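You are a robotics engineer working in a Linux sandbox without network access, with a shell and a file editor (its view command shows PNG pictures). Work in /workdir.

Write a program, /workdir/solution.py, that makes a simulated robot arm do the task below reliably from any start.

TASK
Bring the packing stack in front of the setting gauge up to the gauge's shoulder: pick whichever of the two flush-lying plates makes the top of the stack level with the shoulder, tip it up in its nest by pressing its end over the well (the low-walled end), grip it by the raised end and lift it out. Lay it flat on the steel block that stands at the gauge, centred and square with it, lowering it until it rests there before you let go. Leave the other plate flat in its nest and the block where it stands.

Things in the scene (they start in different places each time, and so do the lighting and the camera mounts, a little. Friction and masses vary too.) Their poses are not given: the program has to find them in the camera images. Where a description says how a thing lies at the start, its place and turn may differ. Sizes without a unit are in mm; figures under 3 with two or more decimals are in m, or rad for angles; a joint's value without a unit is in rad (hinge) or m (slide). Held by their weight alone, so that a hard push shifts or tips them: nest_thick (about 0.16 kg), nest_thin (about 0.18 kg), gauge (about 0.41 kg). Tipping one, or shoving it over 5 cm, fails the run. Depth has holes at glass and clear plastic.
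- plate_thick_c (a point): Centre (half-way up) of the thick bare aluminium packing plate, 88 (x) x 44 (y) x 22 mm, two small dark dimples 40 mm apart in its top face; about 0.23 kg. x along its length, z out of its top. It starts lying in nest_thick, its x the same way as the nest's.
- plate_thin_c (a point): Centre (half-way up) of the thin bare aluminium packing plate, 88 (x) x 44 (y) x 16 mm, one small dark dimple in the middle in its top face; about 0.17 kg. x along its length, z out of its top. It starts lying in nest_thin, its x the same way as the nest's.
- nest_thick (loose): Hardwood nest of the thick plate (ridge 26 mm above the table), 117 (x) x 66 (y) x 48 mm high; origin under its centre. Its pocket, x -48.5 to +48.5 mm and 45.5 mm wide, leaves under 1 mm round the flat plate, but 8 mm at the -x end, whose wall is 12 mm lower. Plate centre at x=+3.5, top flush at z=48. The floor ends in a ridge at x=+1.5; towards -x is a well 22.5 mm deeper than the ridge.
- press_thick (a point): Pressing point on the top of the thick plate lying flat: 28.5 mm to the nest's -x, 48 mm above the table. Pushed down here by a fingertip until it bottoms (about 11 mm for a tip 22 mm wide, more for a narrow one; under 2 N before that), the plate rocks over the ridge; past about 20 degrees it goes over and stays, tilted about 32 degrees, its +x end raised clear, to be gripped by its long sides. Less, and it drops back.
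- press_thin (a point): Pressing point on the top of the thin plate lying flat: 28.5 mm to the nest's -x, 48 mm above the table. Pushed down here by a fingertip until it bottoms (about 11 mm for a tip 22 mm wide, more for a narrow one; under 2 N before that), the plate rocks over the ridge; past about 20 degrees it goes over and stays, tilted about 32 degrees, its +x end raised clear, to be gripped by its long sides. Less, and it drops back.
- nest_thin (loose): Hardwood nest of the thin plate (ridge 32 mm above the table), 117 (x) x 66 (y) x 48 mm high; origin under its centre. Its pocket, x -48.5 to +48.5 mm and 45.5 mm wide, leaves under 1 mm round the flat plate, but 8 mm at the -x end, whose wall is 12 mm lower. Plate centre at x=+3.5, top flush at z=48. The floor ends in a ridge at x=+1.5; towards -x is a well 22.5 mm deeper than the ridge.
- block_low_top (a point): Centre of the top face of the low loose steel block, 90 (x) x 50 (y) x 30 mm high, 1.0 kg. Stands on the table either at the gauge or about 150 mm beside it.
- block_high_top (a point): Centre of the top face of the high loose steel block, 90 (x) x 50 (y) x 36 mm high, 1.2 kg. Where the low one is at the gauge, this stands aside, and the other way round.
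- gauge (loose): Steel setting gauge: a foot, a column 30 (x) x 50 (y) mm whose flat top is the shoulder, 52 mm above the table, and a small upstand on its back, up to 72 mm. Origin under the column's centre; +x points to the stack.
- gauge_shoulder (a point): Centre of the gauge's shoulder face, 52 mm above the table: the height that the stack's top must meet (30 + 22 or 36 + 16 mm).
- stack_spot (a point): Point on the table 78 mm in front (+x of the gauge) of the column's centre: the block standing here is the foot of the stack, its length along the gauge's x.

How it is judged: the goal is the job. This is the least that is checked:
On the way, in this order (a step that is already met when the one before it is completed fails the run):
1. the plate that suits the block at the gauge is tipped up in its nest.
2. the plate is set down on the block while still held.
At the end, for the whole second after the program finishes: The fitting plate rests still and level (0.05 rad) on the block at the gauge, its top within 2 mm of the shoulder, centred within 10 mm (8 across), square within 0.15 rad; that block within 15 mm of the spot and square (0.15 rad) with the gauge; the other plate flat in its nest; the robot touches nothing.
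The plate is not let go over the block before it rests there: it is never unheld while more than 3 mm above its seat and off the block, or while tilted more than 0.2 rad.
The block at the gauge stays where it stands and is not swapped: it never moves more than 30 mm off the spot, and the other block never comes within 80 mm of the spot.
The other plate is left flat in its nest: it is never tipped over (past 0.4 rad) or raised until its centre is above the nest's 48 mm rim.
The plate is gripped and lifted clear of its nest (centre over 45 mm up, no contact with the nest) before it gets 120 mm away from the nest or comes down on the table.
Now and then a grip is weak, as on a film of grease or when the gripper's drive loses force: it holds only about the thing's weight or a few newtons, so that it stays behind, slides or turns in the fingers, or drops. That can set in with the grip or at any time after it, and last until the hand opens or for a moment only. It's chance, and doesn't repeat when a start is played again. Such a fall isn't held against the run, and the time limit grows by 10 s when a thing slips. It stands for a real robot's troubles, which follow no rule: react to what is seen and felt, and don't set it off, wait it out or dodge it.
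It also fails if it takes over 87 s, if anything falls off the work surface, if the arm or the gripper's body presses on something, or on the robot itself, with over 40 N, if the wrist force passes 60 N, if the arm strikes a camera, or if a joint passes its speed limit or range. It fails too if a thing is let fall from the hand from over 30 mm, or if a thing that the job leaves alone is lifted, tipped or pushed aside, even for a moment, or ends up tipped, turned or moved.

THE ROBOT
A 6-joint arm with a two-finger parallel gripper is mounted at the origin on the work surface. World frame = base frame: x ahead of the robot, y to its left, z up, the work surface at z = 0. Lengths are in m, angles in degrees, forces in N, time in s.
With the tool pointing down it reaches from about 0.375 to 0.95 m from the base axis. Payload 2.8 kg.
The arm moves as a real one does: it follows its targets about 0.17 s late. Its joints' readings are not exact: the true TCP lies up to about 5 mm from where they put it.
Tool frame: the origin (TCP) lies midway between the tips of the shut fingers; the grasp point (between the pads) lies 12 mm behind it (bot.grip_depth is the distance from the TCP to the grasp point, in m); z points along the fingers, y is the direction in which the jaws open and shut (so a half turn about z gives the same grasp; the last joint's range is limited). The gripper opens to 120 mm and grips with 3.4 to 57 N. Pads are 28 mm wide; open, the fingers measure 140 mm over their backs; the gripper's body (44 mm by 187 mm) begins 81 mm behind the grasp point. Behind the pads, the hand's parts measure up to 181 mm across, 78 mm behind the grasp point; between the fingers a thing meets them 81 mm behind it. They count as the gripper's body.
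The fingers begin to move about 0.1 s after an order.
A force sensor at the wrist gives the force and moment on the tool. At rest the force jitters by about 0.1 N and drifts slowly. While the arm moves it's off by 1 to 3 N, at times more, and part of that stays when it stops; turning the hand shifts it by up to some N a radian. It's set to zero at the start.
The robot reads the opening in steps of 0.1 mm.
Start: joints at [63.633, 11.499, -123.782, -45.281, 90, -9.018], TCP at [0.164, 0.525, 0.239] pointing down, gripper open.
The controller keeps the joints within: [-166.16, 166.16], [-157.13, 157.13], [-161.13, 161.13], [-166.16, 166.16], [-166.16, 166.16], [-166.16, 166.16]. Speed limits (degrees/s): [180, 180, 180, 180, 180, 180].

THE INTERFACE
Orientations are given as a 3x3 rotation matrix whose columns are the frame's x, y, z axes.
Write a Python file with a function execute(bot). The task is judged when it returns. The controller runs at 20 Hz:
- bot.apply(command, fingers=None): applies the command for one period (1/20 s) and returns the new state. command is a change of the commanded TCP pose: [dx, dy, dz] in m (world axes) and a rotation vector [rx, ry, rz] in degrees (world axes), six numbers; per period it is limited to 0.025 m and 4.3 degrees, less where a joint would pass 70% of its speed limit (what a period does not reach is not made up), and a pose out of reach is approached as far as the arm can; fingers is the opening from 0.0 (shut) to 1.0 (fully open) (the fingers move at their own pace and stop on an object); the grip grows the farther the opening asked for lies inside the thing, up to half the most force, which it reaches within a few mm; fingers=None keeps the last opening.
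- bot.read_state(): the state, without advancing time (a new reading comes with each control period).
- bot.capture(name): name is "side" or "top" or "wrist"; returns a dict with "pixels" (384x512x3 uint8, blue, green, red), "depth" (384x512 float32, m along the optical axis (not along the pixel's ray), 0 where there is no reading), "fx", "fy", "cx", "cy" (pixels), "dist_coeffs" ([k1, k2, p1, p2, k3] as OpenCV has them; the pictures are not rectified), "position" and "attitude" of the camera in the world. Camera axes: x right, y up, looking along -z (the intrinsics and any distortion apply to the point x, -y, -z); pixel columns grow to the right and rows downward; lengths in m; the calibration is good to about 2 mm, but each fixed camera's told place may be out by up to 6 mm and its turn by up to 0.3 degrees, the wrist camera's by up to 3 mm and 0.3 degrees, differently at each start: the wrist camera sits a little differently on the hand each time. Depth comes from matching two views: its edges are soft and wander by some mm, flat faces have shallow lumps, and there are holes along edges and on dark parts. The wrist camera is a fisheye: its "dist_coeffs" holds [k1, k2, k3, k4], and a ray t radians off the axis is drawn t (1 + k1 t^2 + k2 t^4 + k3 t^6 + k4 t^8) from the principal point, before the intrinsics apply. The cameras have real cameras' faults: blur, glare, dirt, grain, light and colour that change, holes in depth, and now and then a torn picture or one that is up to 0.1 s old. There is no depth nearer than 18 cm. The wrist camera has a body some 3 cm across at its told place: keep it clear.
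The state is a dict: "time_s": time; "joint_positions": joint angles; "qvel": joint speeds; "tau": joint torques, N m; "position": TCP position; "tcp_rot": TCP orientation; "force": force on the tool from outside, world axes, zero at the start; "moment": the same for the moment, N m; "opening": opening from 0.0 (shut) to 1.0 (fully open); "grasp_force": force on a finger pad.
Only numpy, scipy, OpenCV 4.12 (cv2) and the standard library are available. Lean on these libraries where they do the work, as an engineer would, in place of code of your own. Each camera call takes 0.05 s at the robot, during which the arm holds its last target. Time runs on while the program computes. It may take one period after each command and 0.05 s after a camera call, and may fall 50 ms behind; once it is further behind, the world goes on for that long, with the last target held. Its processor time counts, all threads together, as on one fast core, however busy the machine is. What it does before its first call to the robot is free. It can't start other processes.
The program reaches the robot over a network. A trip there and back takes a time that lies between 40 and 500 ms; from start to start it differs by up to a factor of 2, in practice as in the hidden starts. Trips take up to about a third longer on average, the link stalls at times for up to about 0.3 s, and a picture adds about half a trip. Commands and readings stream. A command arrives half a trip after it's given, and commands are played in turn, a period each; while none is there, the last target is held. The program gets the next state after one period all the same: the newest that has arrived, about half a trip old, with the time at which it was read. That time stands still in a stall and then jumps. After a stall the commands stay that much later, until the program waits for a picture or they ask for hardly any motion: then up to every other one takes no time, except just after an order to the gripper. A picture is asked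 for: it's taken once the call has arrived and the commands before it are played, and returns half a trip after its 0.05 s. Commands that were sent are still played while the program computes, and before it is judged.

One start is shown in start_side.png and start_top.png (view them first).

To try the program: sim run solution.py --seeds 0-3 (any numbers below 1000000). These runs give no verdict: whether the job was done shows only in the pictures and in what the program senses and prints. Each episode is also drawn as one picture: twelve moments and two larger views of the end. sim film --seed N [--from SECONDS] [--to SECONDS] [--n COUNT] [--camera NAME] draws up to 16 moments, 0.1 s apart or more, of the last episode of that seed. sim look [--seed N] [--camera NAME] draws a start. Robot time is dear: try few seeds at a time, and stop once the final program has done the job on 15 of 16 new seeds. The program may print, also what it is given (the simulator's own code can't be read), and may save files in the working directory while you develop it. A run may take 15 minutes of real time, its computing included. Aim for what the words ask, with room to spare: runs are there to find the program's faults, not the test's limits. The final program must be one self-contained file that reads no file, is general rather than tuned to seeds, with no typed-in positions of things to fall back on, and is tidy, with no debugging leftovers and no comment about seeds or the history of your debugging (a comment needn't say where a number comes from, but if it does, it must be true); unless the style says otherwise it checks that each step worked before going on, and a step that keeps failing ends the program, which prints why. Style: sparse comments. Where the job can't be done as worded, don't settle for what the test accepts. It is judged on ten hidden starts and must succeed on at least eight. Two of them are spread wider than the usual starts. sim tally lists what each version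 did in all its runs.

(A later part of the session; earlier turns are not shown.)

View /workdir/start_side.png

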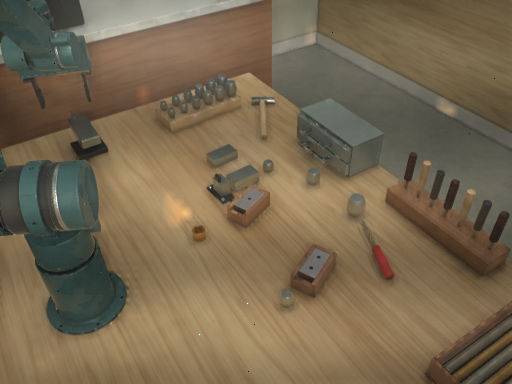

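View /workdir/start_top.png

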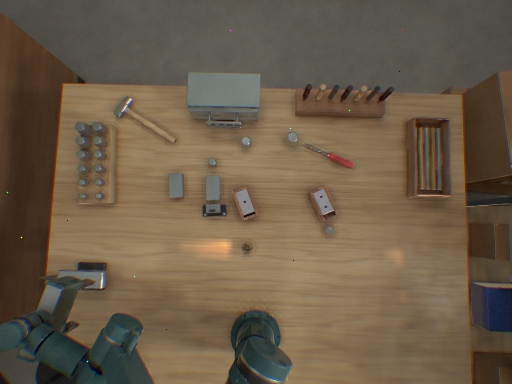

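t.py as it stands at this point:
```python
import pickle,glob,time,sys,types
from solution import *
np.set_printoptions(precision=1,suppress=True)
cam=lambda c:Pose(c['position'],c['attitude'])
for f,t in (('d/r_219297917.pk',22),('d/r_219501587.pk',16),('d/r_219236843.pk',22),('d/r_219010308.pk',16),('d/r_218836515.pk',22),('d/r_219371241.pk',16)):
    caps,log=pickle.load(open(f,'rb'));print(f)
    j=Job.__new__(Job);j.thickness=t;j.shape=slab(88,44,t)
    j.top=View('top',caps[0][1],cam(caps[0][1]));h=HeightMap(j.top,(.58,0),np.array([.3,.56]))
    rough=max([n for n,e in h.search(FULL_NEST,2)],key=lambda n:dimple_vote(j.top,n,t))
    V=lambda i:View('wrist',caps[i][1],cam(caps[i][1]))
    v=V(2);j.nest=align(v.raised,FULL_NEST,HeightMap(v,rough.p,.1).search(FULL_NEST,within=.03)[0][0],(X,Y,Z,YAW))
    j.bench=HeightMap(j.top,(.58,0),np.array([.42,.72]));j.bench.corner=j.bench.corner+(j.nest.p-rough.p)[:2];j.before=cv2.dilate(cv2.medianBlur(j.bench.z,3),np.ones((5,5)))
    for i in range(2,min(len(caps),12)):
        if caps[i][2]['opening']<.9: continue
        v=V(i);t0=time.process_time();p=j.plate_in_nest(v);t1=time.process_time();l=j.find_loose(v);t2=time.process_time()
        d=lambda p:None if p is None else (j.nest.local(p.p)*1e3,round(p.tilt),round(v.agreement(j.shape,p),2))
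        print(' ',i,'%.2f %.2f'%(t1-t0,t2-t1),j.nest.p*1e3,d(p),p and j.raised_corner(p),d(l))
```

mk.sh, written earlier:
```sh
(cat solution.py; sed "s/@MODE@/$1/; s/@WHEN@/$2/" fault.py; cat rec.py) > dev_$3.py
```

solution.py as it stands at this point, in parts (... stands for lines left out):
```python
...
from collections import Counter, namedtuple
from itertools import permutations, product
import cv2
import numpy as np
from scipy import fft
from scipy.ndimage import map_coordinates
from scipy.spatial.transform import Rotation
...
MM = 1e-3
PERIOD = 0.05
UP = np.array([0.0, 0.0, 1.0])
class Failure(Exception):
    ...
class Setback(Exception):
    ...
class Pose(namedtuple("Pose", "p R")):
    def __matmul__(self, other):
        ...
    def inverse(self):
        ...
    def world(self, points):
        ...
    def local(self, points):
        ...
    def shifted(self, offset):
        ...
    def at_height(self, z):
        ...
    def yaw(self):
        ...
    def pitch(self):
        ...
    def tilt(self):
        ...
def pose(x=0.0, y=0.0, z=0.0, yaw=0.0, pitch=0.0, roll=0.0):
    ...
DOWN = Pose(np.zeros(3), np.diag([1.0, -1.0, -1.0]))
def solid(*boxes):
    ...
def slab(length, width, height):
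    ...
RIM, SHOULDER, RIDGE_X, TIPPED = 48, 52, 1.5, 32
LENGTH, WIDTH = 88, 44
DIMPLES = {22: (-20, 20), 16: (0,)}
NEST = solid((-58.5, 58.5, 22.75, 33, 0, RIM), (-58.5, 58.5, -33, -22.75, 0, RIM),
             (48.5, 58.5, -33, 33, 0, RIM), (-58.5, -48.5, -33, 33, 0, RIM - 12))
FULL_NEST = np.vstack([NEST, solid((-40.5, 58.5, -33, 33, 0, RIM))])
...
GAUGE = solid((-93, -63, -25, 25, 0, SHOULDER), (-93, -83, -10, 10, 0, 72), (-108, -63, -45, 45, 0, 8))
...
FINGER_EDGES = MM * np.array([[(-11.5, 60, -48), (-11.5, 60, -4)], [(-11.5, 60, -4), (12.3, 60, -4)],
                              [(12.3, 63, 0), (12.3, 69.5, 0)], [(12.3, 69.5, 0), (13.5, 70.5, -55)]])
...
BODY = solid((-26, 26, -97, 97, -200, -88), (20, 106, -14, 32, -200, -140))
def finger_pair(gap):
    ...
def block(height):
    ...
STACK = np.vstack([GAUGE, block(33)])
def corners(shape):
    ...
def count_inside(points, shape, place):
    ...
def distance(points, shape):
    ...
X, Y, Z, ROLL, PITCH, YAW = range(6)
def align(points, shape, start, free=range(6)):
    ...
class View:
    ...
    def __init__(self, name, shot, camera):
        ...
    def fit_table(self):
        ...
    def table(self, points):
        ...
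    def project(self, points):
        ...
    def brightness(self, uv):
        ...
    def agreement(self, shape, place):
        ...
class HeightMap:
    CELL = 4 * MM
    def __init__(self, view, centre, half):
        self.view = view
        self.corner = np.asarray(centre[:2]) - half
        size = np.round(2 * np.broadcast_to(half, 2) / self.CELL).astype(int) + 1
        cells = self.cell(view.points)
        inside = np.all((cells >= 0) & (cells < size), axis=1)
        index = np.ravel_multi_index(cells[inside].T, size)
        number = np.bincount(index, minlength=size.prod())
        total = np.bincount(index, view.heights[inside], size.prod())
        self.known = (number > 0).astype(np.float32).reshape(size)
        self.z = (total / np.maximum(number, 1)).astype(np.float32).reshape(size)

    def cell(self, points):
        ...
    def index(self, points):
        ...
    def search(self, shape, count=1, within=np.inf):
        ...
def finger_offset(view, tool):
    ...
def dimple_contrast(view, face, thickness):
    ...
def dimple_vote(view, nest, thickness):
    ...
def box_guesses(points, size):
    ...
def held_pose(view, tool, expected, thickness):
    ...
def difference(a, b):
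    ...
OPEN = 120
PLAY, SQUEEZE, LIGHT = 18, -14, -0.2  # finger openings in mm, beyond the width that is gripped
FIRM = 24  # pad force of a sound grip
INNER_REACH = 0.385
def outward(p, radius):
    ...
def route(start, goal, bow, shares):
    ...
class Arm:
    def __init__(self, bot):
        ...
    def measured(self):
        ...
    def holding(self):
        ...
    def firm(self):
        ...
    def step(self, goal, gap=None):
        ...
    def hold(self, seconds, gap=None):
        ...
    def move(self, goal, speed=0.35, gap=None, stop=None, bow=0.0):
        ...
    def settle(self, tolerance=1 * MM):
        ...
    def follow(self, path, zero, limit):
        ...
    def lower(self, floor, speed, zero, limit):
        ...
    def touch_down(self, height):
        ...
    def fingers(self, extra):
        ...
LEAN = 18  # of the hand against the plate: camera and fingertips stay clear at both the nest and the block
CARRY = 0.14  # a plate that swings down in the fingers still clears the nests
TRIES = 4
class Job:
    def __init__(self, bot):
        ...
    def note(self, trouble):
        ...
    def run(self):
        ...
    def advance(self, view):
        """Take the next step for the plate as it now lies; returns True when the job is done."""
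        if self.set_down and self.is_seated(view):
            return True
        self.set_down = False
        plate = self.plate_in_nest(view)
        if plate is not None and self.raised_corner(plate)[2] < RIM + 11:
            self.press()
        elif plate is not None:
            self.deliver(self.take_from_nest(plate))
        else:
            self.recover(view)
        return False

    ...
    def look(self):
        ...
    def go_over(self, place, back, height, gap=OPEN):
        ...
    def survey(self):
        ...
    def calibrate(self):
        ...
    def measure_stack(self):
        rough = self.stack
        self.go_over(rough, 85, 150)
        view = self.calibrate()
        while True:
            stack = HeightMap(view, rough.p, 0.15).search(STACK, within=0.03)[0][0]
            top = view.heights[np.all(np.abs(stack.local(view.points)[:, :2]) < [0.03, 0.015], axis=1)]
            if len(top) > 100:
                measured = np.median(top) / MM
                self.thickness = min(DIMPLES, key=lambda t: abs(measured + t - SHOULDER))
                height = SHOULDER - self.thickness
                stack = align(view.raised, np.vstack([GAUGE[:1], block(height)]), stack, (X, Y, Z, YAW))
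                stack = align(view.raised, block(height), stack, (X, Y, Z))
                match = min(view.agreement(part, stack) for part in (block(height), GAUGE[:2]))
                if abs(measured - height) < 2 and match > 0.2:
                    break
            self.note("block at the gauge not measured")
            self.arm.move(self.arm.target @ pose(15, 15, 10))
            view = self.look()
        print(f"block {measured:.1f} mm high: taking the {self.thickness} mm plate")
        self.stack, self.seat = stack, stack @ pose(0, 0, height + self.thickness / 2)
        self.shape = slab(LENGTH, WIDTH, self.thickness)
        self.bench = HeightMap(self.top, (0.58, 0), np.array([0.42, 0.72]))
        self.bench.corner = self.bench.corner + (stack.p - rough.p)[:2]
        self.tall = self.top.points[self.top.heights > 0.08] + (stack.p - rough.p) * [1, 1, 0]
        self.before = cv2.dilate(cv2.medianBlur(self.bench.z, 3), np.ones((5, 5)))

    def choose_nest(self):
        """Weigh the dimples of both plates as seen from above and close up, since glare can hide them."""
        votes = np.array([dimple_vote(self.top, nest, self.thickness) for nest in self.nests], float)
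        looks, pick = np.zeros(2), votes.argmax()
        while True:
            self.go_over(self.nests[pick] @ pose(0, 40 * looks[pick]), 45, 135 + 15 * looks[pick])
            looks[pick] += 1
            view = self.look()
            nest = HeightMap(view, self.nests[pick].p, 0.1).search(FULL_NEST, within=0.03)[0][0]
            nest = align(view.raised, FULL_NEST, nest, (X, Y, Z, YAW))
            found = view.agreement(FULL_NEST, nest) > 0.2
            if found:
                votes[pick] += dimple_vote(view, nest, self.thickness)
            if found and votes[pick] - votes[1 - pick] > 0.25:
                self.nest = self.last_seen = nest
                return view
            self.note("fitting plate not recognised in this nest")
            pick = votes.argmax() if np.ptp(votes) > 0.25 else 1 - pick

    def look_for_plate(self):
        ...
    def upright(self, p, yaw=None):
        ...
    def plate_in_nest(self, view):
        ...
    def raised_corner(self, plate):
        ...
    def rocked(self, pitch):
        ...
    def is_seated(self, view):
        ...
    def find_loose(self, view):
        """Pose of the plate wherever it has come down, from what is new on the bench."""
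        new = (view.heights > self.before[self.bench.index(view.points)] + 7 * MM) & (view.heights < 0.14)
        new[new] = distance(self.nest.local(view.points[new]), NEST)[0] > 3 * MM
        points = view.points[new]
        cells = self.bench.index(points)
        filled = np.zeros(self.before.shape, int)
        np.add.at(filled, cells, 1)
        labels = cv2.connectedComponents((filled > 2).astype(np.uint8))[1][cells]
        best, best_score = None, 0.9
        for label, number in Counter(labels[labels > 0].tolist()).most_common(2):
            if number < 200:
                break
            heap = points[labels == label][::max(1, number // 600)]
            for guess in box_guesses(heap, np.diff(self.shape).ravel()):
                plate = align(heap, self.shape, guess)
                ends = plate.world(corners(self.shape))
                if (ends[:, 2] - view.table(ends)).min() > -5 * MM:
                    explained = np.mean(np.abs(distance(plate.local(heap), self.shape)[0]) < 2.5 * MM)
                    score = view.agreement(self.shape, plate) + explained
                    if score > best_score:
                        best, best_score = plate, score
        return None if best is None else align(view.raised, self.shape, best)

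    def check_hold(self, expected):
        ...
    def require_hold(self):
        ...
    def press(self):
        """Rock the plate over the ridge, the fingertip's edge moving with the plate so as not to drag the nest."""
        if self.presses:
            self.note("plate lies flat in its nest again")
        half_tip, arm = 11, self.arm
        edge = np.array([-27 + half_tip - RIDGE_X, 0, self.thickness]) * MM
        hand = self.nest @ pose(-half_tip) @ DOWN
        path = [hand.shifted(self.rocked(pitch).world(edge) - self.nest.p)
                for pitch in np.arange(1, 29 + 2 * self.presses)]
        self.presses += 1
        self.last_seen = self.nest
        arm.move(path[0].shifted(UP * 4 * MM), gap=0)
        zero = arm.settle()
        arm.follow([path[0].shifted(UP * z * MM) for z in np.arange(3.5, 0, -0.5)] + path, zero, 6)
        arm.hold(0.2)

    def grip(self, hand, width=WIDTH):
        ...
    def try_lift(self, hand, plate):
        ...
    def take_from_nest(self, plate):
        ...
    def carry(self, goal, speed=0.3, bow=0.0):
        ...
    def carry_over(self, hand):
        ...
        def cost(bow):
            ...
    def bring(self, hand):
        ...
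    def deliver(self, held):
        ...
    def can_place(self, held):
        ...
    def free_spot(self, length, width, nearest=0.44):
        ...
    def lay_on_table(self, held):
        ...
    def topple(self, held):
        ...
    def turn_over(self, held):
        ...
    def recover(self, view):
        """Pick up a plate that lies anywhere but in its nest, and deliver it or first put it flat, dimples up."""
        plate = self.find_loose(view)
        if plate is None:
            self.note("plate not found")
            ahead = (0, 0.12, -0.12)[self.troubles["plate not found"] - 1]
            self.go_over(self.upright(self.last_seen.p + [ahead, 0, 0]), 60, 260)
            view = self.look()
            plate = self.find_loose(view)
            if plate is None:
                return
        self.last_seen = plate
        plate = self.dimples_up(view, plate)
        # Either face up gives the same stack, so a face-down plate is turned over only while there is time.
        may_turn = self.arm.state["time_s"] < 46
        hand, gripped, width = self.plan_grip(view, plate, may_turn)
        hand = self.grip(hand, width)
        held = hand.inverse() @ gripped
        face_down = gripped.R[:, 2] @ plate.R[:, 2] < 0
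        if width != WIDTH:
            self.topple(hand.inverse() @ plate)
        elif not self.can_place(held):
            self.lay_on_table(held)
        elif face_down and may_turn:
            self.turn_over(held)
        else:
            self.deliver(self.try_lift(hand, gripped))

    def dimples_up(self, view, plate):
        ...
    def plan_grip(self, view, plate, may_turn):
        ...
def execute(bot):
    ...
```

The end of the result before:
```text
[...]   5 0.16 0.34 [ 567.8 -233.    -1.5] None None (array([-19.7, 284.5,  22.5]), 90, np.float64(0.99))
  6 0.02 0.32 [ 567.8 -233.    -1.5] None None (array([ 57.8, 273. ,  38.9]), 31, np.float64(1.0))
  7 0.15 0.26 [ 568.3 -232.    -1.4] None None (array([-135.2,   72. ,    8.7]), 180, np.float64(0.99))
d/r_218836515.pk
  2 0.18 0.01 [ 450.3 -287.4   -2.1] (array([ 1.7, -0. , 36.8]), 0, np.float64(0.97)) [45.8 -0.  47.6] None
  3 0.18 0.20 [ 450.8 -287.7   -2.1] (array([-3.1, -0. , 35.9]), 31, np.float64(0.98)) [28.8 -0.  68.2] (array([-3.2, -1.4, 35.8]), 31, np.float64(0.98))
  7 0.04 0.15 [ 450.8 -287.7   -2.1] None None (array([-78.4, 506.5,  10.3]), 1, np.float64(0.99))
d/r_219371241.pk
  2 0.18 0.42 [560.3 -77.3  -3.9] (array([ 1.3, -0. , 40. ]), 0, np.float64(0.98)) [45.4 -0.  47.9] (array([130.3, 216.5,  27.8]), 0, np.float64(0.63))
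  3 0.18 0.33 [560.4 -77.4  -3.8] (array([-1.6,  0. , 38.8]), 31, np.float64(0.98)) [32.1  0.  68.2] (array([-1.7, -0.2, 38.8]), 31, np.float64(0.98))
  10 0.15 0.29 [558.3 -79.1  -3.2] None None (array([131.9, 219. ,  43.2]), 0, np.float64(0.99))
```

```bash
cd /workdir; python3 - <<'E'
exec(open('ed.py').read())
rep('''        self.before = cv2.dilate(cv2.medianBlur(self.bench.z, 3), np.ones((5, 5)))
''','''        self.remember(view)

    def remember(self, view):
        """Improve the map of the undisturbed bench with a close view."""
        bench = self.bench
        close = HeightMap(view, bench.corner + bench.half, bench.half)
        better = (close.known > 0) & (close.z < 0.1)
        bench.z[better], bench.known[better] = close.z[better], 1
        self.before = cv2.dilate(cv2.medianBlur(bench.z, 3), np.ones((5, 5)))
''')
rep("        self.view = view\n","        self.view, self.half = view, half\n")
rep('''                self.nest = self.last_seen = nest
''','''                self.nest = self.last_seen = nest
                self.remember(view)
''')
rep("best, best_score = None, 0.9","best, best_score = None, 1.15")
rep('''        if plate is not None and self.raised_corner(plate)[2] < RIM + 11:
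            self.press()
        elif plate is not None:
            self.deliver(self.take_from_nest(plate))
        else:
            self.recover(view)
''','''        if plate is None:
            self.recover(view)
        elif self.raised_corner(plate)[2] < RIM + (17 if self.presses < 3 else 11):
            self.press()
        else:
            self.deliver(self.take_from_nest(plate))
''')
rep('"plate lies flat in its nest again"','"plate is not tipped up in its nest"')
save()
E
sed -i 's/j.before=cv2.*$/j.remember(V(1));j.remember(V(2))/' t.py; OPENBLAS_NUM_THREADS=1 python3 t.py | cut -c1-20,100-;  sh mk.sh drop "z>.11" b; sh mk.sh drop "z>.135 and y>.15" a; sim run dev_b.py --seeds 10; sim run dev_a.py --seeds 13-14; sed -n '/^# -* the job/,$p' solution.py
```

```text
d/r_219297917.pk
  2 0.15 0.01 [557.1 None
  3 0.16 0.21 [558.4] (array([-3.1, -0.8, 35.8]), 32, np.float64(0.97))
  5 0.18 0.20 [558.3] (array([ 4.2,  2.2, 38. ]), 18, np.float64(0.99))
  6 0.17 0.20 [558.4] (array([ 3.9,  2.7, 38. ]), 18, np.float64(0.99))
  7 0.17 0.19 [558.5] (array([ 4.1, -0.6, 38.1]), 18, np.float64(0.99))
  8 0.18 0.22 [558.4] (array([ 3.8, -0.4, 38. ]), 18, np.float64(0.98))
d/r_219501587.pk
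  2 0.17 0.01 [ 591.9] None
  3 0.17 0.44 [ 592..8] (array([-1.8, -0.5, 39. ]), 31, np.float64(0.99))
  5 0.17 0.20 [ 592.7.5] (array([-2.7, -0.9, 38.5]), 30, np.float64(0.99))
  9 0.03 0.16 [ 592.
d/r_219236843.pk
  2 0.17 0.11 [488.8 None
  3 0.17 0.31 [489.1] (array([-3.6, -0.9, 35.5]), 31, np.float64(0.98))
  5 0.16 0.15 [488.7
  6 0.15 0.14 [488.6
  11 0.14 0.16 [488.
d/r_219010308.pk
  2 0.16 0.01 [ 567..9] None
  3 0.17 0.19 [ 567.9.2] (array([-1.4, -0.1, 39.3]), 148, np.float64(0.99))
  5 0.15 0.32 [ 567.
  6 0.02 0.33 [ 567.
  7 0.15 0.28 [ 568.99))
d/r_218836515.pk
  2 0.17 0.01 [ 450..6] None
  3 0.17 0.19 [ 450.8.2] (array([-3.2, -1.4, 35.8]), 31, np.float64(0.98))
  7 0.04 0.15 [ 450.
d/r_219371241.pk
  2 0.18 0.01 [560.3 None
  3 0.18 0.22 [560.4] (array([-1.6, -0.4, 38.9]), 31, np.float64(0.97))
  10 0.16 0.17 [558.
seed 10: ran (45.08 s, 0.63 s of it while the program computed)
  peaks (forces smoothed over 0.04 s; joint_speed as a share of its limit): {'wrist_N': 15.78, 'joint_speed': 0.43}
  printed:
    block 30.1 mm high: taking the 22 mm plate
    FAULT drop 19.65
    20.4 s: plate slipped out of the fingers
    plate off its seat by [-1.8  0.5  0.1] mm, turned 1.3, tilted 0.3
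    done: the stack is level with the shoulder
    REC /workdir/d/r_219688812.pk t=43.5
seed 10 drawn, picture: /workdir/pics/film_29_10.png
1 run
seed 13: ran (58.8 s, 0.9 s of it while the program computed)
  peaks (forces smoothed over 0.04 s; joint_speed as a share of its limit): {'wrist_N': 12.13, 'joint_speed': 0.43}
  printed:
    block 30.1 mm high: taking the 22 mm plate
    19.3 s: grip too weak to lift the plate
    FAULT drop 28.725
    29.9 s: plate slipped out of the fingers
    plate found at [521. 154.  39.] mm, tilted 0, dimple contrast 0.79
    39.2 s: grip too weak to lift the plate
    plate found at [521. 154.  39.] mm, tilted 0, dimple contrast 0.79
    plate off its seat by [-0.4  0.1  0.1] mm, turned -0.4, tilted 0.3
    done: the stack is level with the shoulder
    REC /workdir/d/r_219815270.pk t=57.3
seed 14: ran (84.01 s, 1.02 s of it while the program computed)
  peaks (forces smoothed over 0.04 s; joint_speed as a share of its limit): {'wrist_N': 9.3, 'joint_speed': 0.7}
  printed:
    block 30.0 mm high: taking the 22 mm plate
    FAULT drop 19.6917
    21.2 s: plate slipped out of the fingers
    plate found at [589. 103.   9.] mm, tilted 0, dimple contrast -0.01
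    plate found at [495.  92.  43.] mm, tilted 91, dimple contrast 0.42
    plate found at [521.  86.   9.] mm, tilted 0, dimple contrast -0.01
    plate off its seat by [-0.5  0.7  0. ] mm, turned 0.5, tilted 0.2
    done: the stack is level with the shoulder
    REC /workdir/d/r_219849559.pk t=82.5
seed 13 drawn, picture: /workdir/pics/film_31_13.png
seed 14 drawn, picture: /workdir/pics/film_31_14.png
2 run
# ---------------------------------------------------------------- the job

LEAN = 18  # of the hand against the plate: camera and fingertips stay clear at both the nest and the block
CARRY = 0.14  # a plate that swings down in the fingers still clears the nests
TRIES = 4


class Job:
    def __init__(self, bot):
        self.bot, self.arm = bot, Arm(bot)
        self.troubles = Counter()
        self.presses = 0
        self.set_down = False

    def note(self, trouble):
        print(f"{self.arm.state['time_s']:.1f} s: {trouble}")
        self.troubles[trouble] += 1
        if self.troubles[trouble] >= TRIES:
            raise Failure(f"{trouble} ({TRIES} times)")

    def run(self):
        self.survey()
        self.measure_stack()
        view = self.choose_nest()
        while True:
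            try:
                if self.advance(view):
                    return
            except Setback as setback:
                self.note(str(setback))
            view = self.look_for_plate()

    def advance(self, view):
        """Take the next step for the plate as it now lies; returns True when the job is done."""
        if self.set_down and self.is_seated(view):
            return True
        self.set_down = False
        plate = self.plate_in_nest(view)
        if plate is None:
            self.recover(view)
        elif self.raised_corner(plate)[2] < RIM + (17 if self.presses < 3 else 11):
            self.press()
        else:
            self.deliver(self.take_from_nest(plate))
        return False

    # ------------------------------------------------------------ looking

    def look(self):
        self.arm.hold(0.35)
        shot = self.bot.capture("wrist")
        self.arm.state = self.bot.read_state()
        self.tool = Pose(np.array(shot["position"]), np.array(shot["attitude"])) @ self.told_mount.inverse()
        if np.linalg.norm(self.tool.p - self.arm.target.p) > 10 * MM:
            self.arm.settle()
            self.arm.target = self.arm.measured()
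        return View("wrist", shot, self.tool @ self.mount)

    def go_over(self, place, back, height, gap=OPEN):
        """Bring the upright hand to where its camera sees the place."""
        goal = place @ pose(-back, 0, height) @ DOWN
        if self.arm.target.p[2] < 0.11:
            self.arm.move(self.arm.target.at_height(0.12))
        self.arm.move(Pose(outward(goal.p, INNER_REACH), goal.R), gap=gap)

    def survey(self):
        while True:
            shot = self.bot.capture("top")
            self.top = View("top", shot, Pose(np.array(shot["position"]), np.array(shot["attitude"])))
            bench = HeightMap(self.top, (0.58, 0), np.array([0.3, 0.56]))
            stack, nests = bench.search(STACK), bench.search(FULL_NEST, 2)
            if max(error for _, error in stack + nests) < 13.5 * MM:
                self.stack, self.nests = stack[0][0], [nest for nest, _ in nests]
                return
            self.note("gauge and nests not found from above")

    def calibrate(self):
        """Find how the wrist camera sits on the hand from its view of the open fingers."""
        self.arm.settle(10 * MM)
        while True:
            shot = self.bot.capture("wrist")
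            self.arm.state = self.bot.read_state()
            self.arm.target = tool = self.arm.measured()
            camera = Pose(np.array(shot["position"]), np.array(shot["attitude"]))
            offset, match = finger_offset(View("wrist", shot, camera), tool)
            if match > 0.35:
                self.told_mount = tool.inverse() @ camera
                self.mount = self.told_mount.shifted(-offset)
                return View("wrist", shot, tool @ self.mount)
            self.note("fingers not seen")
            self.arm.move(tool.shifted(UP * 0.02))
            self.arm.settle()

    def measure_stack(self):
        rough = self.stack
        self.go_over(rough, 85, 150)
        view = self.calibrate()
        while True:
            stack = HeightMap(view, rough.p, 0.15).search(STACK, within=0.03)[0][0]
            top = view.heights[np.all(np.abs(stack.local(view.points)[:, :2]) < [0.03, 0.015], axis=1)]
            if len(top) > 100:
                measured = np.median(top) / MM
                self.thickness = min(DIMPLES, key=lambda t: abs(measured + t - SHOULDER))
                height = SHOULDER - self.thickness
                stack = align(view.raised, np.vstack([GAUGE[:1], block(height)]), stack, (X, Y, Z, YAW))
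                stack = align(view.raised, block(height), stack, (X, Y, Z))
                match = min(view.agreement(part, stack) for part in (block(height), GAUGE[:2]))
                if abs(measured - height) < 2 and match > 0.2:
                    break
            self.note("block at the gauge not measured")
            self.arm.move(self.arm.target @ pose(15, 15, 10))
            view = self.look()
        print(f"block {measured:.1f} mm high: taking the {self.thickness} mm plate")
        self.stack, self.seat = stack, stack @ pose(0, 0, height + self.thickness / 2)
        self.shape = slab(LENGTH, WIDTH, self.thickness)
        self.bench = HeightMap(self.top, (0.58, 0), np.array([0.42, 0.72]))
        self.bench.corner = self.bench.corner + (stack.p - rough.p)[:2]
        self.tall = self.top.points[self.top.heights > 0.08] + (stack.p - rough.p) * [1, 1, 0]
        self.remember(view)

    def remember(self, view):
        """Improve the map of the undisturbed bench with a close view."""
        bench = self.bench
        close = HeightMap(view, bench.corner + bench.half, bench.half)
        better = (close.known > 0) & (close.z < 0.1)
        bench.z[better], bench.known[better] = close.z[better], 1
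        self.before = cv2.dilate(cv2.medianBlur(bench.z, 3), np.ones((5, 5)))

    def choose_nest(self):
        """Weigh the dimples of both plates as seen from above and close up, since glare can hide them."""
        votes = np.array([dimple_vote(self.top, nest, self.thickness) for nest in self.nests], float)
        looks, pick = np.zeros(2), votes.argmax()
        while True:
            self.go_over(self.nests[pick] @ pose(0, 40 * looks[pick]), 45, 135 + 15 * looks[pick])
            looks[pick] += 1
            view = self.look()
            nest = HeightMap(view, self.nests[pick].p, 0.1).search(FULL_NEST, within=0.03)[0][0]
            nest = align(view.raised, FULL_NEST, nest, (X, Y, Z, YAW))
            found = view.agreement(FULL_NEST, nest) > 0.2
            if found:
                votes[pick] += dimple_vote(view, nest, self.thickness)
            if found and votes[pick] - votes[1 - pick] > 0.25:
                self.nest = self.last_seen = nest
                self.remember(view)
                return view
            self.note("fitting plate not recognised in this nest")
            pick = votes.argmax() if np.ptp(votes) > 0.25 else 1 - pick

    def look_for_plate(self):
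        if np.linalg.norm((self.last_seen.p - self.nest.p)[:2]) < 0.05:
            self.go_over(self.nest, 45, 140)
        elif self.set_down:
            self.go_over(self.stack, 60, 140)
        else:
            self.go_over(self.upright(self.last_seen.p), 55, 190)
        return self.look()

    def upright(self, p, yaw=None):
        """Frame on the table under a point."""
        return Pose(np.r_[p[:2], self.stack.p[2]], pose(yaw=self.stack.yaw if yaw is None else yaw).R)

    def plate_in_nest(self, view):
        """The plate's pose if it lies in its nest's pocket, flat or tipped."""
        nest = align(view.raised[np.abs(self.nest.local(view.raised)[:, 1]) > 0.021], NEST, self.nest, (Y, Z, YAW))
        nest = align(view.raised, NEST, nest, (X,))
        if view.agreement(NEST[:2], nest) < 0.15:
            return None
        self.nest = nest
        pocket = view.raised[np.all(np.abs(nest.local(view.raised)[:, :2]) < [0.046, 0.018], axis=1)]
        guesses = [self.rocked(pitch) @ pose(2, 0, self.thickness / 2) for pitch in (0, TIPPED / 2, TIPPED)]
        fits = [align(pocket, self.shape, guess, (X, Z, PITCH)) for guess in guesses]
        plate = max(fits, key=lambda fit: view.agreement(self.shape, fit))
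        x, _, z = nest.local(plate.p) / MM
        if view.agreement(self.shape, plate) > 0.25 and abs(x) < 12 and z < RIM + 4 and plate.tilt < 42:
            return plate
        return None

    def raised_corner(self, plate):
        """The top of the plate's +x end, in mm in the nest's frame."""
        return (self.nest.inverse() @ plate @ pose(LENGTH / 2, 0, self.thickness / 2)).p / MM

    def rocked(self, pitch):
        """Frame on the nest's ridge that rocks with the plate."""
        return self.nest @ pose(RIDGE_X, 0, RIM - self.thickness, pitch=pitch)

    def is_seated(self, view):
        above = view.points[self.seat.local(view.points)[:, 2] > -(self.thickness / 2 - 4) * MM]
        plate = align(above[self.seat.local(above)[:, 0] > -0.058], self.shape, self.seat)
        error = self.seat.inverse() @ plate
        print(f"plate off its seat by {np.round(error.p / MM, 1)} mm, turned {error.yaw:.1f}, tilted {error.tilt:.1f}")
        if (view.agreement(self.shape, plate) > 0.2 and np.all(np.abs(error.p) < np.array([6, 5, 2]) * MM)
                and abs(error.yaw) < 5 and error.tilt < 2.5):
            return True
        self.note("plate not seated on the block")
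        return False

    def find_loose(self, view):
        """Pose of the plate wherever it has come down, from what is new on the bench."""
        new = (view.heights > self.before[self.bench.index(view.points)] + 7 * MM) & (view.heights < 0.14)
        new[new] = distance(self.nest.local(view.points[new]), NEST)[0] > 3 * MM
        points = view.points[new]
        cells = self.bench.index(points)
        filled = np.zeros(self.before.shape, int)
        np.add.at(filled, cells, 1)
        labels = cv2.connectedComponents((filled > 2).astype(np.uint8))[1][cells]
        best, best_score = None, 1.15
        for label, number in Counter(labels[labels > 0].tolist()).most_common(2):
            if number < 200:
                break
            heap = points[labels == label][::max(1, number // 600)]
            for guess in box_guesses(heap, np.diff(self.shape).ravel()):
                plate = align(heap, self.shape, guess)
                ends = plate.world(corners(self.shape))
                if (ends[:, 2] - view.table(ends)).min() > -5 * MM:
                    explained = np.mean(np.abs(distance(plate.local(heap), self.shape)[0]) < 2.5 * MM)
                    score = view.agreement(self.shape, plate) + explained
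                    if score > best_score:
                        best, best_score = plate, score
        return None if best is None else align(view.raised, self.shape, best)

    def check_hold(self, expected):
        """The plate's pose in the hand, or None if it has swung too far to be measured."""
        for _ in range(2):
            view = self.look()
            self.require_hold()
            held = held_pose(view, self.tool, expected, self.thickness)
            if held is not None:
                return held
        return None

    def require_hold(self):
        self.last_seen = self.arm.measured()
        if not self.arm.holding():
            raise Setback("plate slipped out of the fingers")

    # ------------------------------------------------------------ handling

    def press(self):
        """Rock the plate over the ridge, the fingertip's edge moving with the plate so as not to drag the nest."""
        if self.presses:
            self.note("plate is not tipped up in its nest")
        half_tip, arm = 11, self.arm
        edge = np.array([-27 + half_tip - RIDGE_X, 0, self.thickness]) * MM
        hand = self.nest @ pose(-half_tip) @ DOWN
        path = [hand.shifted(self.rocked(pitch).world(edge) - self.nest.p)
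                for pitch in np.arange(1, 29 + 2 * self.presses)]
        self.presses += 1
        self.last_seen = self.nest
        arm.move(path[0].shifted(UP * 4 * MM), gap=0)
        zero = arm.settle()
        arm.follow([path[0].shifted(UP * z * MM) for z in np.arange(3.5, 0, -0.5)] + path, zero, 6)
        arm.hold(0.2)

    def grip(self, hand, width=WIDTH):
        arm = self.arm
        arm.width, self.last_seen = width, hand
        arm.move(hand.shifted(UP * max(0.04, 0.1 - hand.p[2])), gap=width + PLAY)
        zero, hover = arm.state["force"], hand.shifted(UP * 4 * MM)
        arm.move(hover, 0.1, stop=lambda: arm.state["force"][2] - zero[2] > 10)
        zero = arm.settle()
        if max(difference(arm.measured(), hover)) > 3 or arm.lower(hand.p[2], 0.008, zero, 3):
            raise Setback("fingers did not get down beside the plate")
        for _ in range(2):
            arm.hold(0.15)
            arm.fingers(SQUEEZE)
            arm.hold(0.15)
            if arm.firm():
                return arm.target
            arm.fingers(PLAY)
        raise Setback("no firm grip")

    def try_lift(self, hand, plate):
        """Raise the gripped plate a little and check that it comes along; returns its pose in the hand."""
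        expected = hand.inverse() @ plate
        self.arm.move(hand.shifted(UP * 12 * MM), 0.05)
        held = self.check_hold(expected)
        if held is None or difference(held, expected)[1] > 5 or not self.arm.firm():
            self.arm.lower(hand.p[2], 0.008, self.arm.settle(), 4)
            self.arm.fingers(PLAY)
            raise Setback("grip too weak to lift the plate")
        return held

    def take_from_nest(self, plate):
        # The pads close on the part of the plate's sides that stands above the rim.
        x, _, z = self.raised_corner(plate)
        lean = plate.pitch - LEAN
        tip = RIM + 2.2 + 12 * abs(np.sin(np.radians(lean)))
        hand = self.grip(self.nest @ pose(x - 11, 0, max(tip, z - 18), pitch=lean) @ DOWN)
        held = self.try_lift(hand, plate)
        self.carry(hand.shifted(self.nest.R[:, 0] * 8 * MM).at_height(CARRY), 0.15)
        return held

    def carry(self, goal, speed=0.3, bow=0.0):
        self.arm.move(goal, speed, stop=lambda: not self.arm.holding(), bow=bow)
        self.require_hold()

    def carry_over(self, hand):
        """Carry up and across, on the way that least endangers other things should the plate fall."""
        self.carry(self.arm.target.at_height(CARRY), 0.15)
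        goal = hand.at_height(CARRY)
        things = sum(weight * cv2.dilate((self.before > height).astype(np.float32), np.ones((size, size)))
                     for weight, height, size in ((1, 0.012, 25), (3, 0.04, 25), (30, 0.09, 45)))
        risk = 1 + cv2.blur(things, (11, 11))

        def cost(bow):
            path = route(self.arm.target.p, goal.p, bow, np.linspace(0, 1, 40))
            middles = (path[1:] + path[:-1]) / 2 - 0.02 * goal.R[:, 0]
            return risk[self.bench.index(middles)] @ np.linalg.norm(np.diff(path, axis=0), axis=1)

        self.carry(goal, bow=min(np.linspace(-0.4, 0.4, 17) * np.linalg.norm(goal.p - self.arm.target.p), key=cost))

    def bring(self, hand):
        self.carry_over(hand)
        self.carry(hand, 0.12)

    def deliver(self, held):
        """Lay the held plate on the block, or on the table for a new grip if it has swung in the fingers."""
        arm = self.arm
        hand = self.seat @ held.inverse()
        self.carry_over(hand)
        for _ in range(4):
            before, held = held, self.check_hold(held)
            if held is None or not self.can_place(held):
                self.note("plate swung in the fingers")
                return self.lay_on_table(before)
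            hand = self.seat @ held.inverse()
            if arm.target.p[2] < hand.p[2] + 0.02 and difference(held, before)[1] < 3:
                break
            firm, zero = arm.firm(), arm.state["force"][2]
            arm.move(hand.shifted(UP * 8 * MM), 0.1,
                     stop=lambda: firm and not arm.firm() or arm.state["force"][2] - zero > 6)
        if arm.target.p[2] > hand.p[2] + 0.02:
            self.note("grip keeps slipping")
            return self.lay_on_table(held)

        arm.move(hand.at_height(arm.target.p[2]))
        touched = arm.touch_down(hand.p[2])
        before, held = held, self.check_hold(held)
        if held is not None:
            error = self.seat.inverse() @ self.tool @ held
            if (error.tilt < 4 and abs(error.yaw) < 5 and np.hypot(*error.p[:2]) < 12 * MM
                    and error.p[2] < (3 if touched else 1) * MM):
                arm.fingers(PLAY)
                self.set_down = True
                return
        self.note("plate does not rest flat on the block")
        self.lay_on_table(before)

    def can_place(self, held):
        hand = self.seat @ held.inverse()
        lowest = self.seat.local(hand.world(np.array([[12, 0, 0], [-12, 0, 0]]) * MM))[:, 2].min()
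        return (abs((hand @ DOWN).pitch) < 36 and lowest > (0.5 - self.thickness / 2) * MM
                and count_inside(self.tall, BODY, hand) < 3)

    def free_spot(self, length, width, nearest=0.44):
        """Nearest place on the table with room for the plate and the hand."""
        cell = self.bench.CELL
        taken = np.abs(cv2.GaussianBlur(self.bench.z, (0, 0), 1.8)) > 4.8 * MM
        taken |= cv2.dilate(self.bench.known, np.ones((5, 5))) == 0
        xy = self.bench.corner + cell * np.indices(taken.shape).transpose(1, 2, 0)
        taken |= np.linalg.norm(xy - self.nest.p[:2], axis=2) < 0.08
        blocked = cv2.dilate(taken.astype(np.uint8), np.ones((int(length / cell), int(width / cell))))
        blocked |= cv2.dilate((self.before > 0.08).astype(np.uint8), np.ones((int(0.44 / cell), int(0.24 / cell))))
        radius = np.linalg.norm(xy, axis=2)
        free = (blocked == 0) & (radius > nearest) & (radius < 0.78)
        if not free.any():
            raise Failure("no room on the table to put the plate down")
        spare = np.minimum(cv2.distanceTransform(1 - blocked, cv2.DIST_L2, 3) * cell, 0.025)
        cost = np.linalg.norm(xy - self.arm.target.p[:2], axis=2) - 6 * spare
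        return self.upright(xy[free][cost[free].argmin()], 0)

    def lay_on_table(self, held):
        """Trail the hanging end over the table so that the plate pivots flat, and let go."""
        arm, spot = self.arm, self.free_spot(0.21, 0.11)
        hang = np.linalg.norm(held.world(np.array([-LENGTH / 2, 0, 0]) * MM)) / MM + 15
        path = [spot @ pose(-35 + 95 * np.sin(a), 0, 15 + (hang - 15) * np.cos(a), pitch=-LEAN) @ DOWN
                for a in np.pi / 2 * np.linspace(0, 1, 60) ** 0.8]
        self.bring(path[0])
        zero = arm.settle()
        self.require_hold()
        while arm.follow(path, zero, 15):
            self.note("plate jams against the table")
            index = np.argmin([abs(step.p[2] - arm.target.p[2]) for step in path])
            path = [step.shifted(arm.target.p - path[index].p) for step in path[max(0, index - 15):]]
        arm.hold(0.2)
        arm.fingers(PLAY)
        self.last_seen = spot @ pose(35)

    def topple(self, held):
        """Stand a plate held by its faces in a clear place and push it over, dimples up."""
        arm, spot = self.arm, self.free_spot(0.12, 0.17)
        side = np.sign(-held.R[1, 2])  # the dimples face the spot's y times this
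        standing = spot @ pose(0, 25 * side, WIDTH / 2, roll=-90 * side)
        if held.R[0, 0] < 0:
            standing = standing @ pose(yaw=180)
        self.bring((standing @ held.inverse()).shifted(UP * 1.5 * MM))
        arm.settle()
        arm.fingers(80 - arm.width)
        at_face = spot @ pose(0, side * (25 - 40 + self.thickness / 2), 34) @ DOWN
        arm.move(at_face, 0.06)
        arm.move(at_face.shifted(spot.R @ np.array([0, -26 * side, 8]) * MM), 0.04)
        arm.hold(0.2)
        self.last_seen = spot

    def turn_over(self, held):
        """Walk a face-down plate over its far end in a clear place, letting it pivot in a light grip."""
        arm, spot = self.arm, self.free_spot(0.23, 0.11, 0.52)
        self.bring(spot @ pose(LENGTH / 2, 0, self.thickness / 2 + 2) @ held.inverse())
        arm.hold(0.3)
        for extra in (LIGHT, LIGHT / 2):
            arm.hold(0.8, WIDTH + extra)
            if arm.state["grasp_force"] < 7:
                break
        start = (spot.inverse() @ arm.target).p / MM
        centre = -self.thickness / 2
        path = [spot @ pose(centre + (start[0] - centre) * np.cos(a), 0,
                            start[2] + (start[0] - 6 - start[2]) * np.sin(a), pitch=-LEAN * np.cos(a)) @ DOWN
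                for a in np.radians(170 * (0.5 - 0.5 * np.cos(np.linspace(0, np.pi, 80))))]
        arm.follow(path, arm.state["force"], 25)
        arm.hold(0.2)
        arm.fingers(PLAY)
        self.last_seen = spot @ pose(-LENGTH / 2)

    def recover(self, view):
        """Pick up a plate that lies anywhere but in its nest, and deliver it or first put it flat, dimples up."""
        plate = self.find_loose(view)
        if plate is None:
            self.note("plate not found")
            ahead = (0, 0.12, -0.12)[self.troubles["plate not found"] - 1]
            self.go_over(self.upright(self.last_seen.p + [ahead, 0, 0]), 60, 260)
            view = self.look()
            plate = self.find_loose(view)
            if plate is None:
                return
        self.last_seen = plate
        plate = self.dimples_up(view, plate)
        # Either face up gives the same stack, so a face-down plate is turned over only while there is time.
        may_turn = self.arm.state["time_s"] < 46
        hand, gripped, width = self.plan_grip(view, plate, may_turn)
        hand = self.grip(hand, width)
        held = hand.inverse() @ gripped
        face_down = gripped.R[:, 2] @ plate.R[:, 2] < 0
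        if width != WIDTH:
            self.topple(hand.inverse() @ plate)
        elif not self.can_place(held):
            self.lay_on_table(held)
        elif face_down and may_turn:
            self.turn_over(held)
        else:
            self.deliver(self.try_lift(hand, gripped))

    def dimples_up(self, view, plate):
        """The plate's pose with z out of its dimpled face."""
        if plate.local(view.camera.p)[2] < 0:
            plate = plate @ DOWN
        face = plate @ pose(0, 0, self.thickness / 2)
        eye = face.local(view.camera.p)
        marks = dimple_contrast(view, face, self.thickness) if eye[2] > 0.3 * np.linalg.norm(eye) else 0
        if marks < 0.2:  # seen edge-on, or perhaps in glare
            normal = plate.R[:, 2] * [1, 1, 0] if plate.tilt > 45 else 0.5 * self.stack.R[:, 1]
            across = np.degrees(np.arctan2(normal[1], normal[0])) % 180 - 90
            self.go_over(self.upright(plate.p + 0.12 * normal, across), 50, 150)
            marks = dimple_contrast(self.look(), face, self.thickness)
        print(f"plate found at {np.round(plate.p / MM)} mm, tilted {plate.tilt:.0f}, dimple contrast {marks:.2f}")
        return plate if marks > 0.15 else plate @ DOWN

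    def plan_grip(self, view, plate, may_turn):
        """A hand pose that clears everything around, the plate's frame that faces the hand, and the width gripped."""
        near = view.raised[np.linalg.norm(view.raised - plate.p, axis=1) < 0.2][::3]
        around = np.vstack([near[distance(plate.local(near), self.shape)[0] > 5 * MM], self.tall])
        t, grips = self.thickness, []
        for roll, along, lean, depth in product((0, 180), (0, 12, -12, 24, -24, 32), (LEAN, 30, 55, 80), (7.5, 11)):
            ideal = 32 if lean > 30 or roll and may_turn else 0
            cost = abs(along - ideal) / 20 + (lean - LEAN) / 40 + abs(t - depth - 10) / 10 + roll / 90
            grips.append((cost, roll, WIDTH, pose(along, 0, depth - t / 2, pitch=-lean)))
        for roll, along, lean, height in product((90, -90), (0, 20, -20), (0, 20, -20), (4, 12)):
            grips.append((3 + (abs(along) + abs(lean) + height) / 20, roll, t, pose(along, 0, height, pitch=lean)))
        bearing, options = np.degrees(np.arctan2(plate.p[1], plate.p[0])), []
        for (cost, roll, width, offset), turn in product(grips, (0, 180)):
            gripped = plate @ pose(roll=roll) @ pose(yaw=turn)
            level = gripped @ offset
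            swing = abs((level.yaw - bearing + 180) % 360 - 180)
            tips = (level @ DOWN).world(corners(finger_pair(width + PLAY)))
            if level.tilt < 45 and swing < 125 and (tips[:, 2] - view.table(tips)).min() > 1.5 * MM:
                cost += swing / 120 + level.tilt / 60 + abs(level.yaw - self.arm.target.yaw) / 180
                options.append((cost, level @ DOWN, gripped, width))
        for _, hand, gripped, width in sorted(options, key=lambda option: option[0]):
            shape = np.vstack([finger_pair(width + PLAY), BODY])
            if sum(count_inside(around, shape, hand.shifted(UP * z)) for z in (0, 0.02)) < 6:
                return hand, gripped, width
        raise Setback("no room to grip the plate where it lies")


def execute(bot):
    try:
        Job(bot).run()
        print("done: the stack is level with the shoulder")
    except Failure as failure:
        print(f"stopped: {failure}")
```

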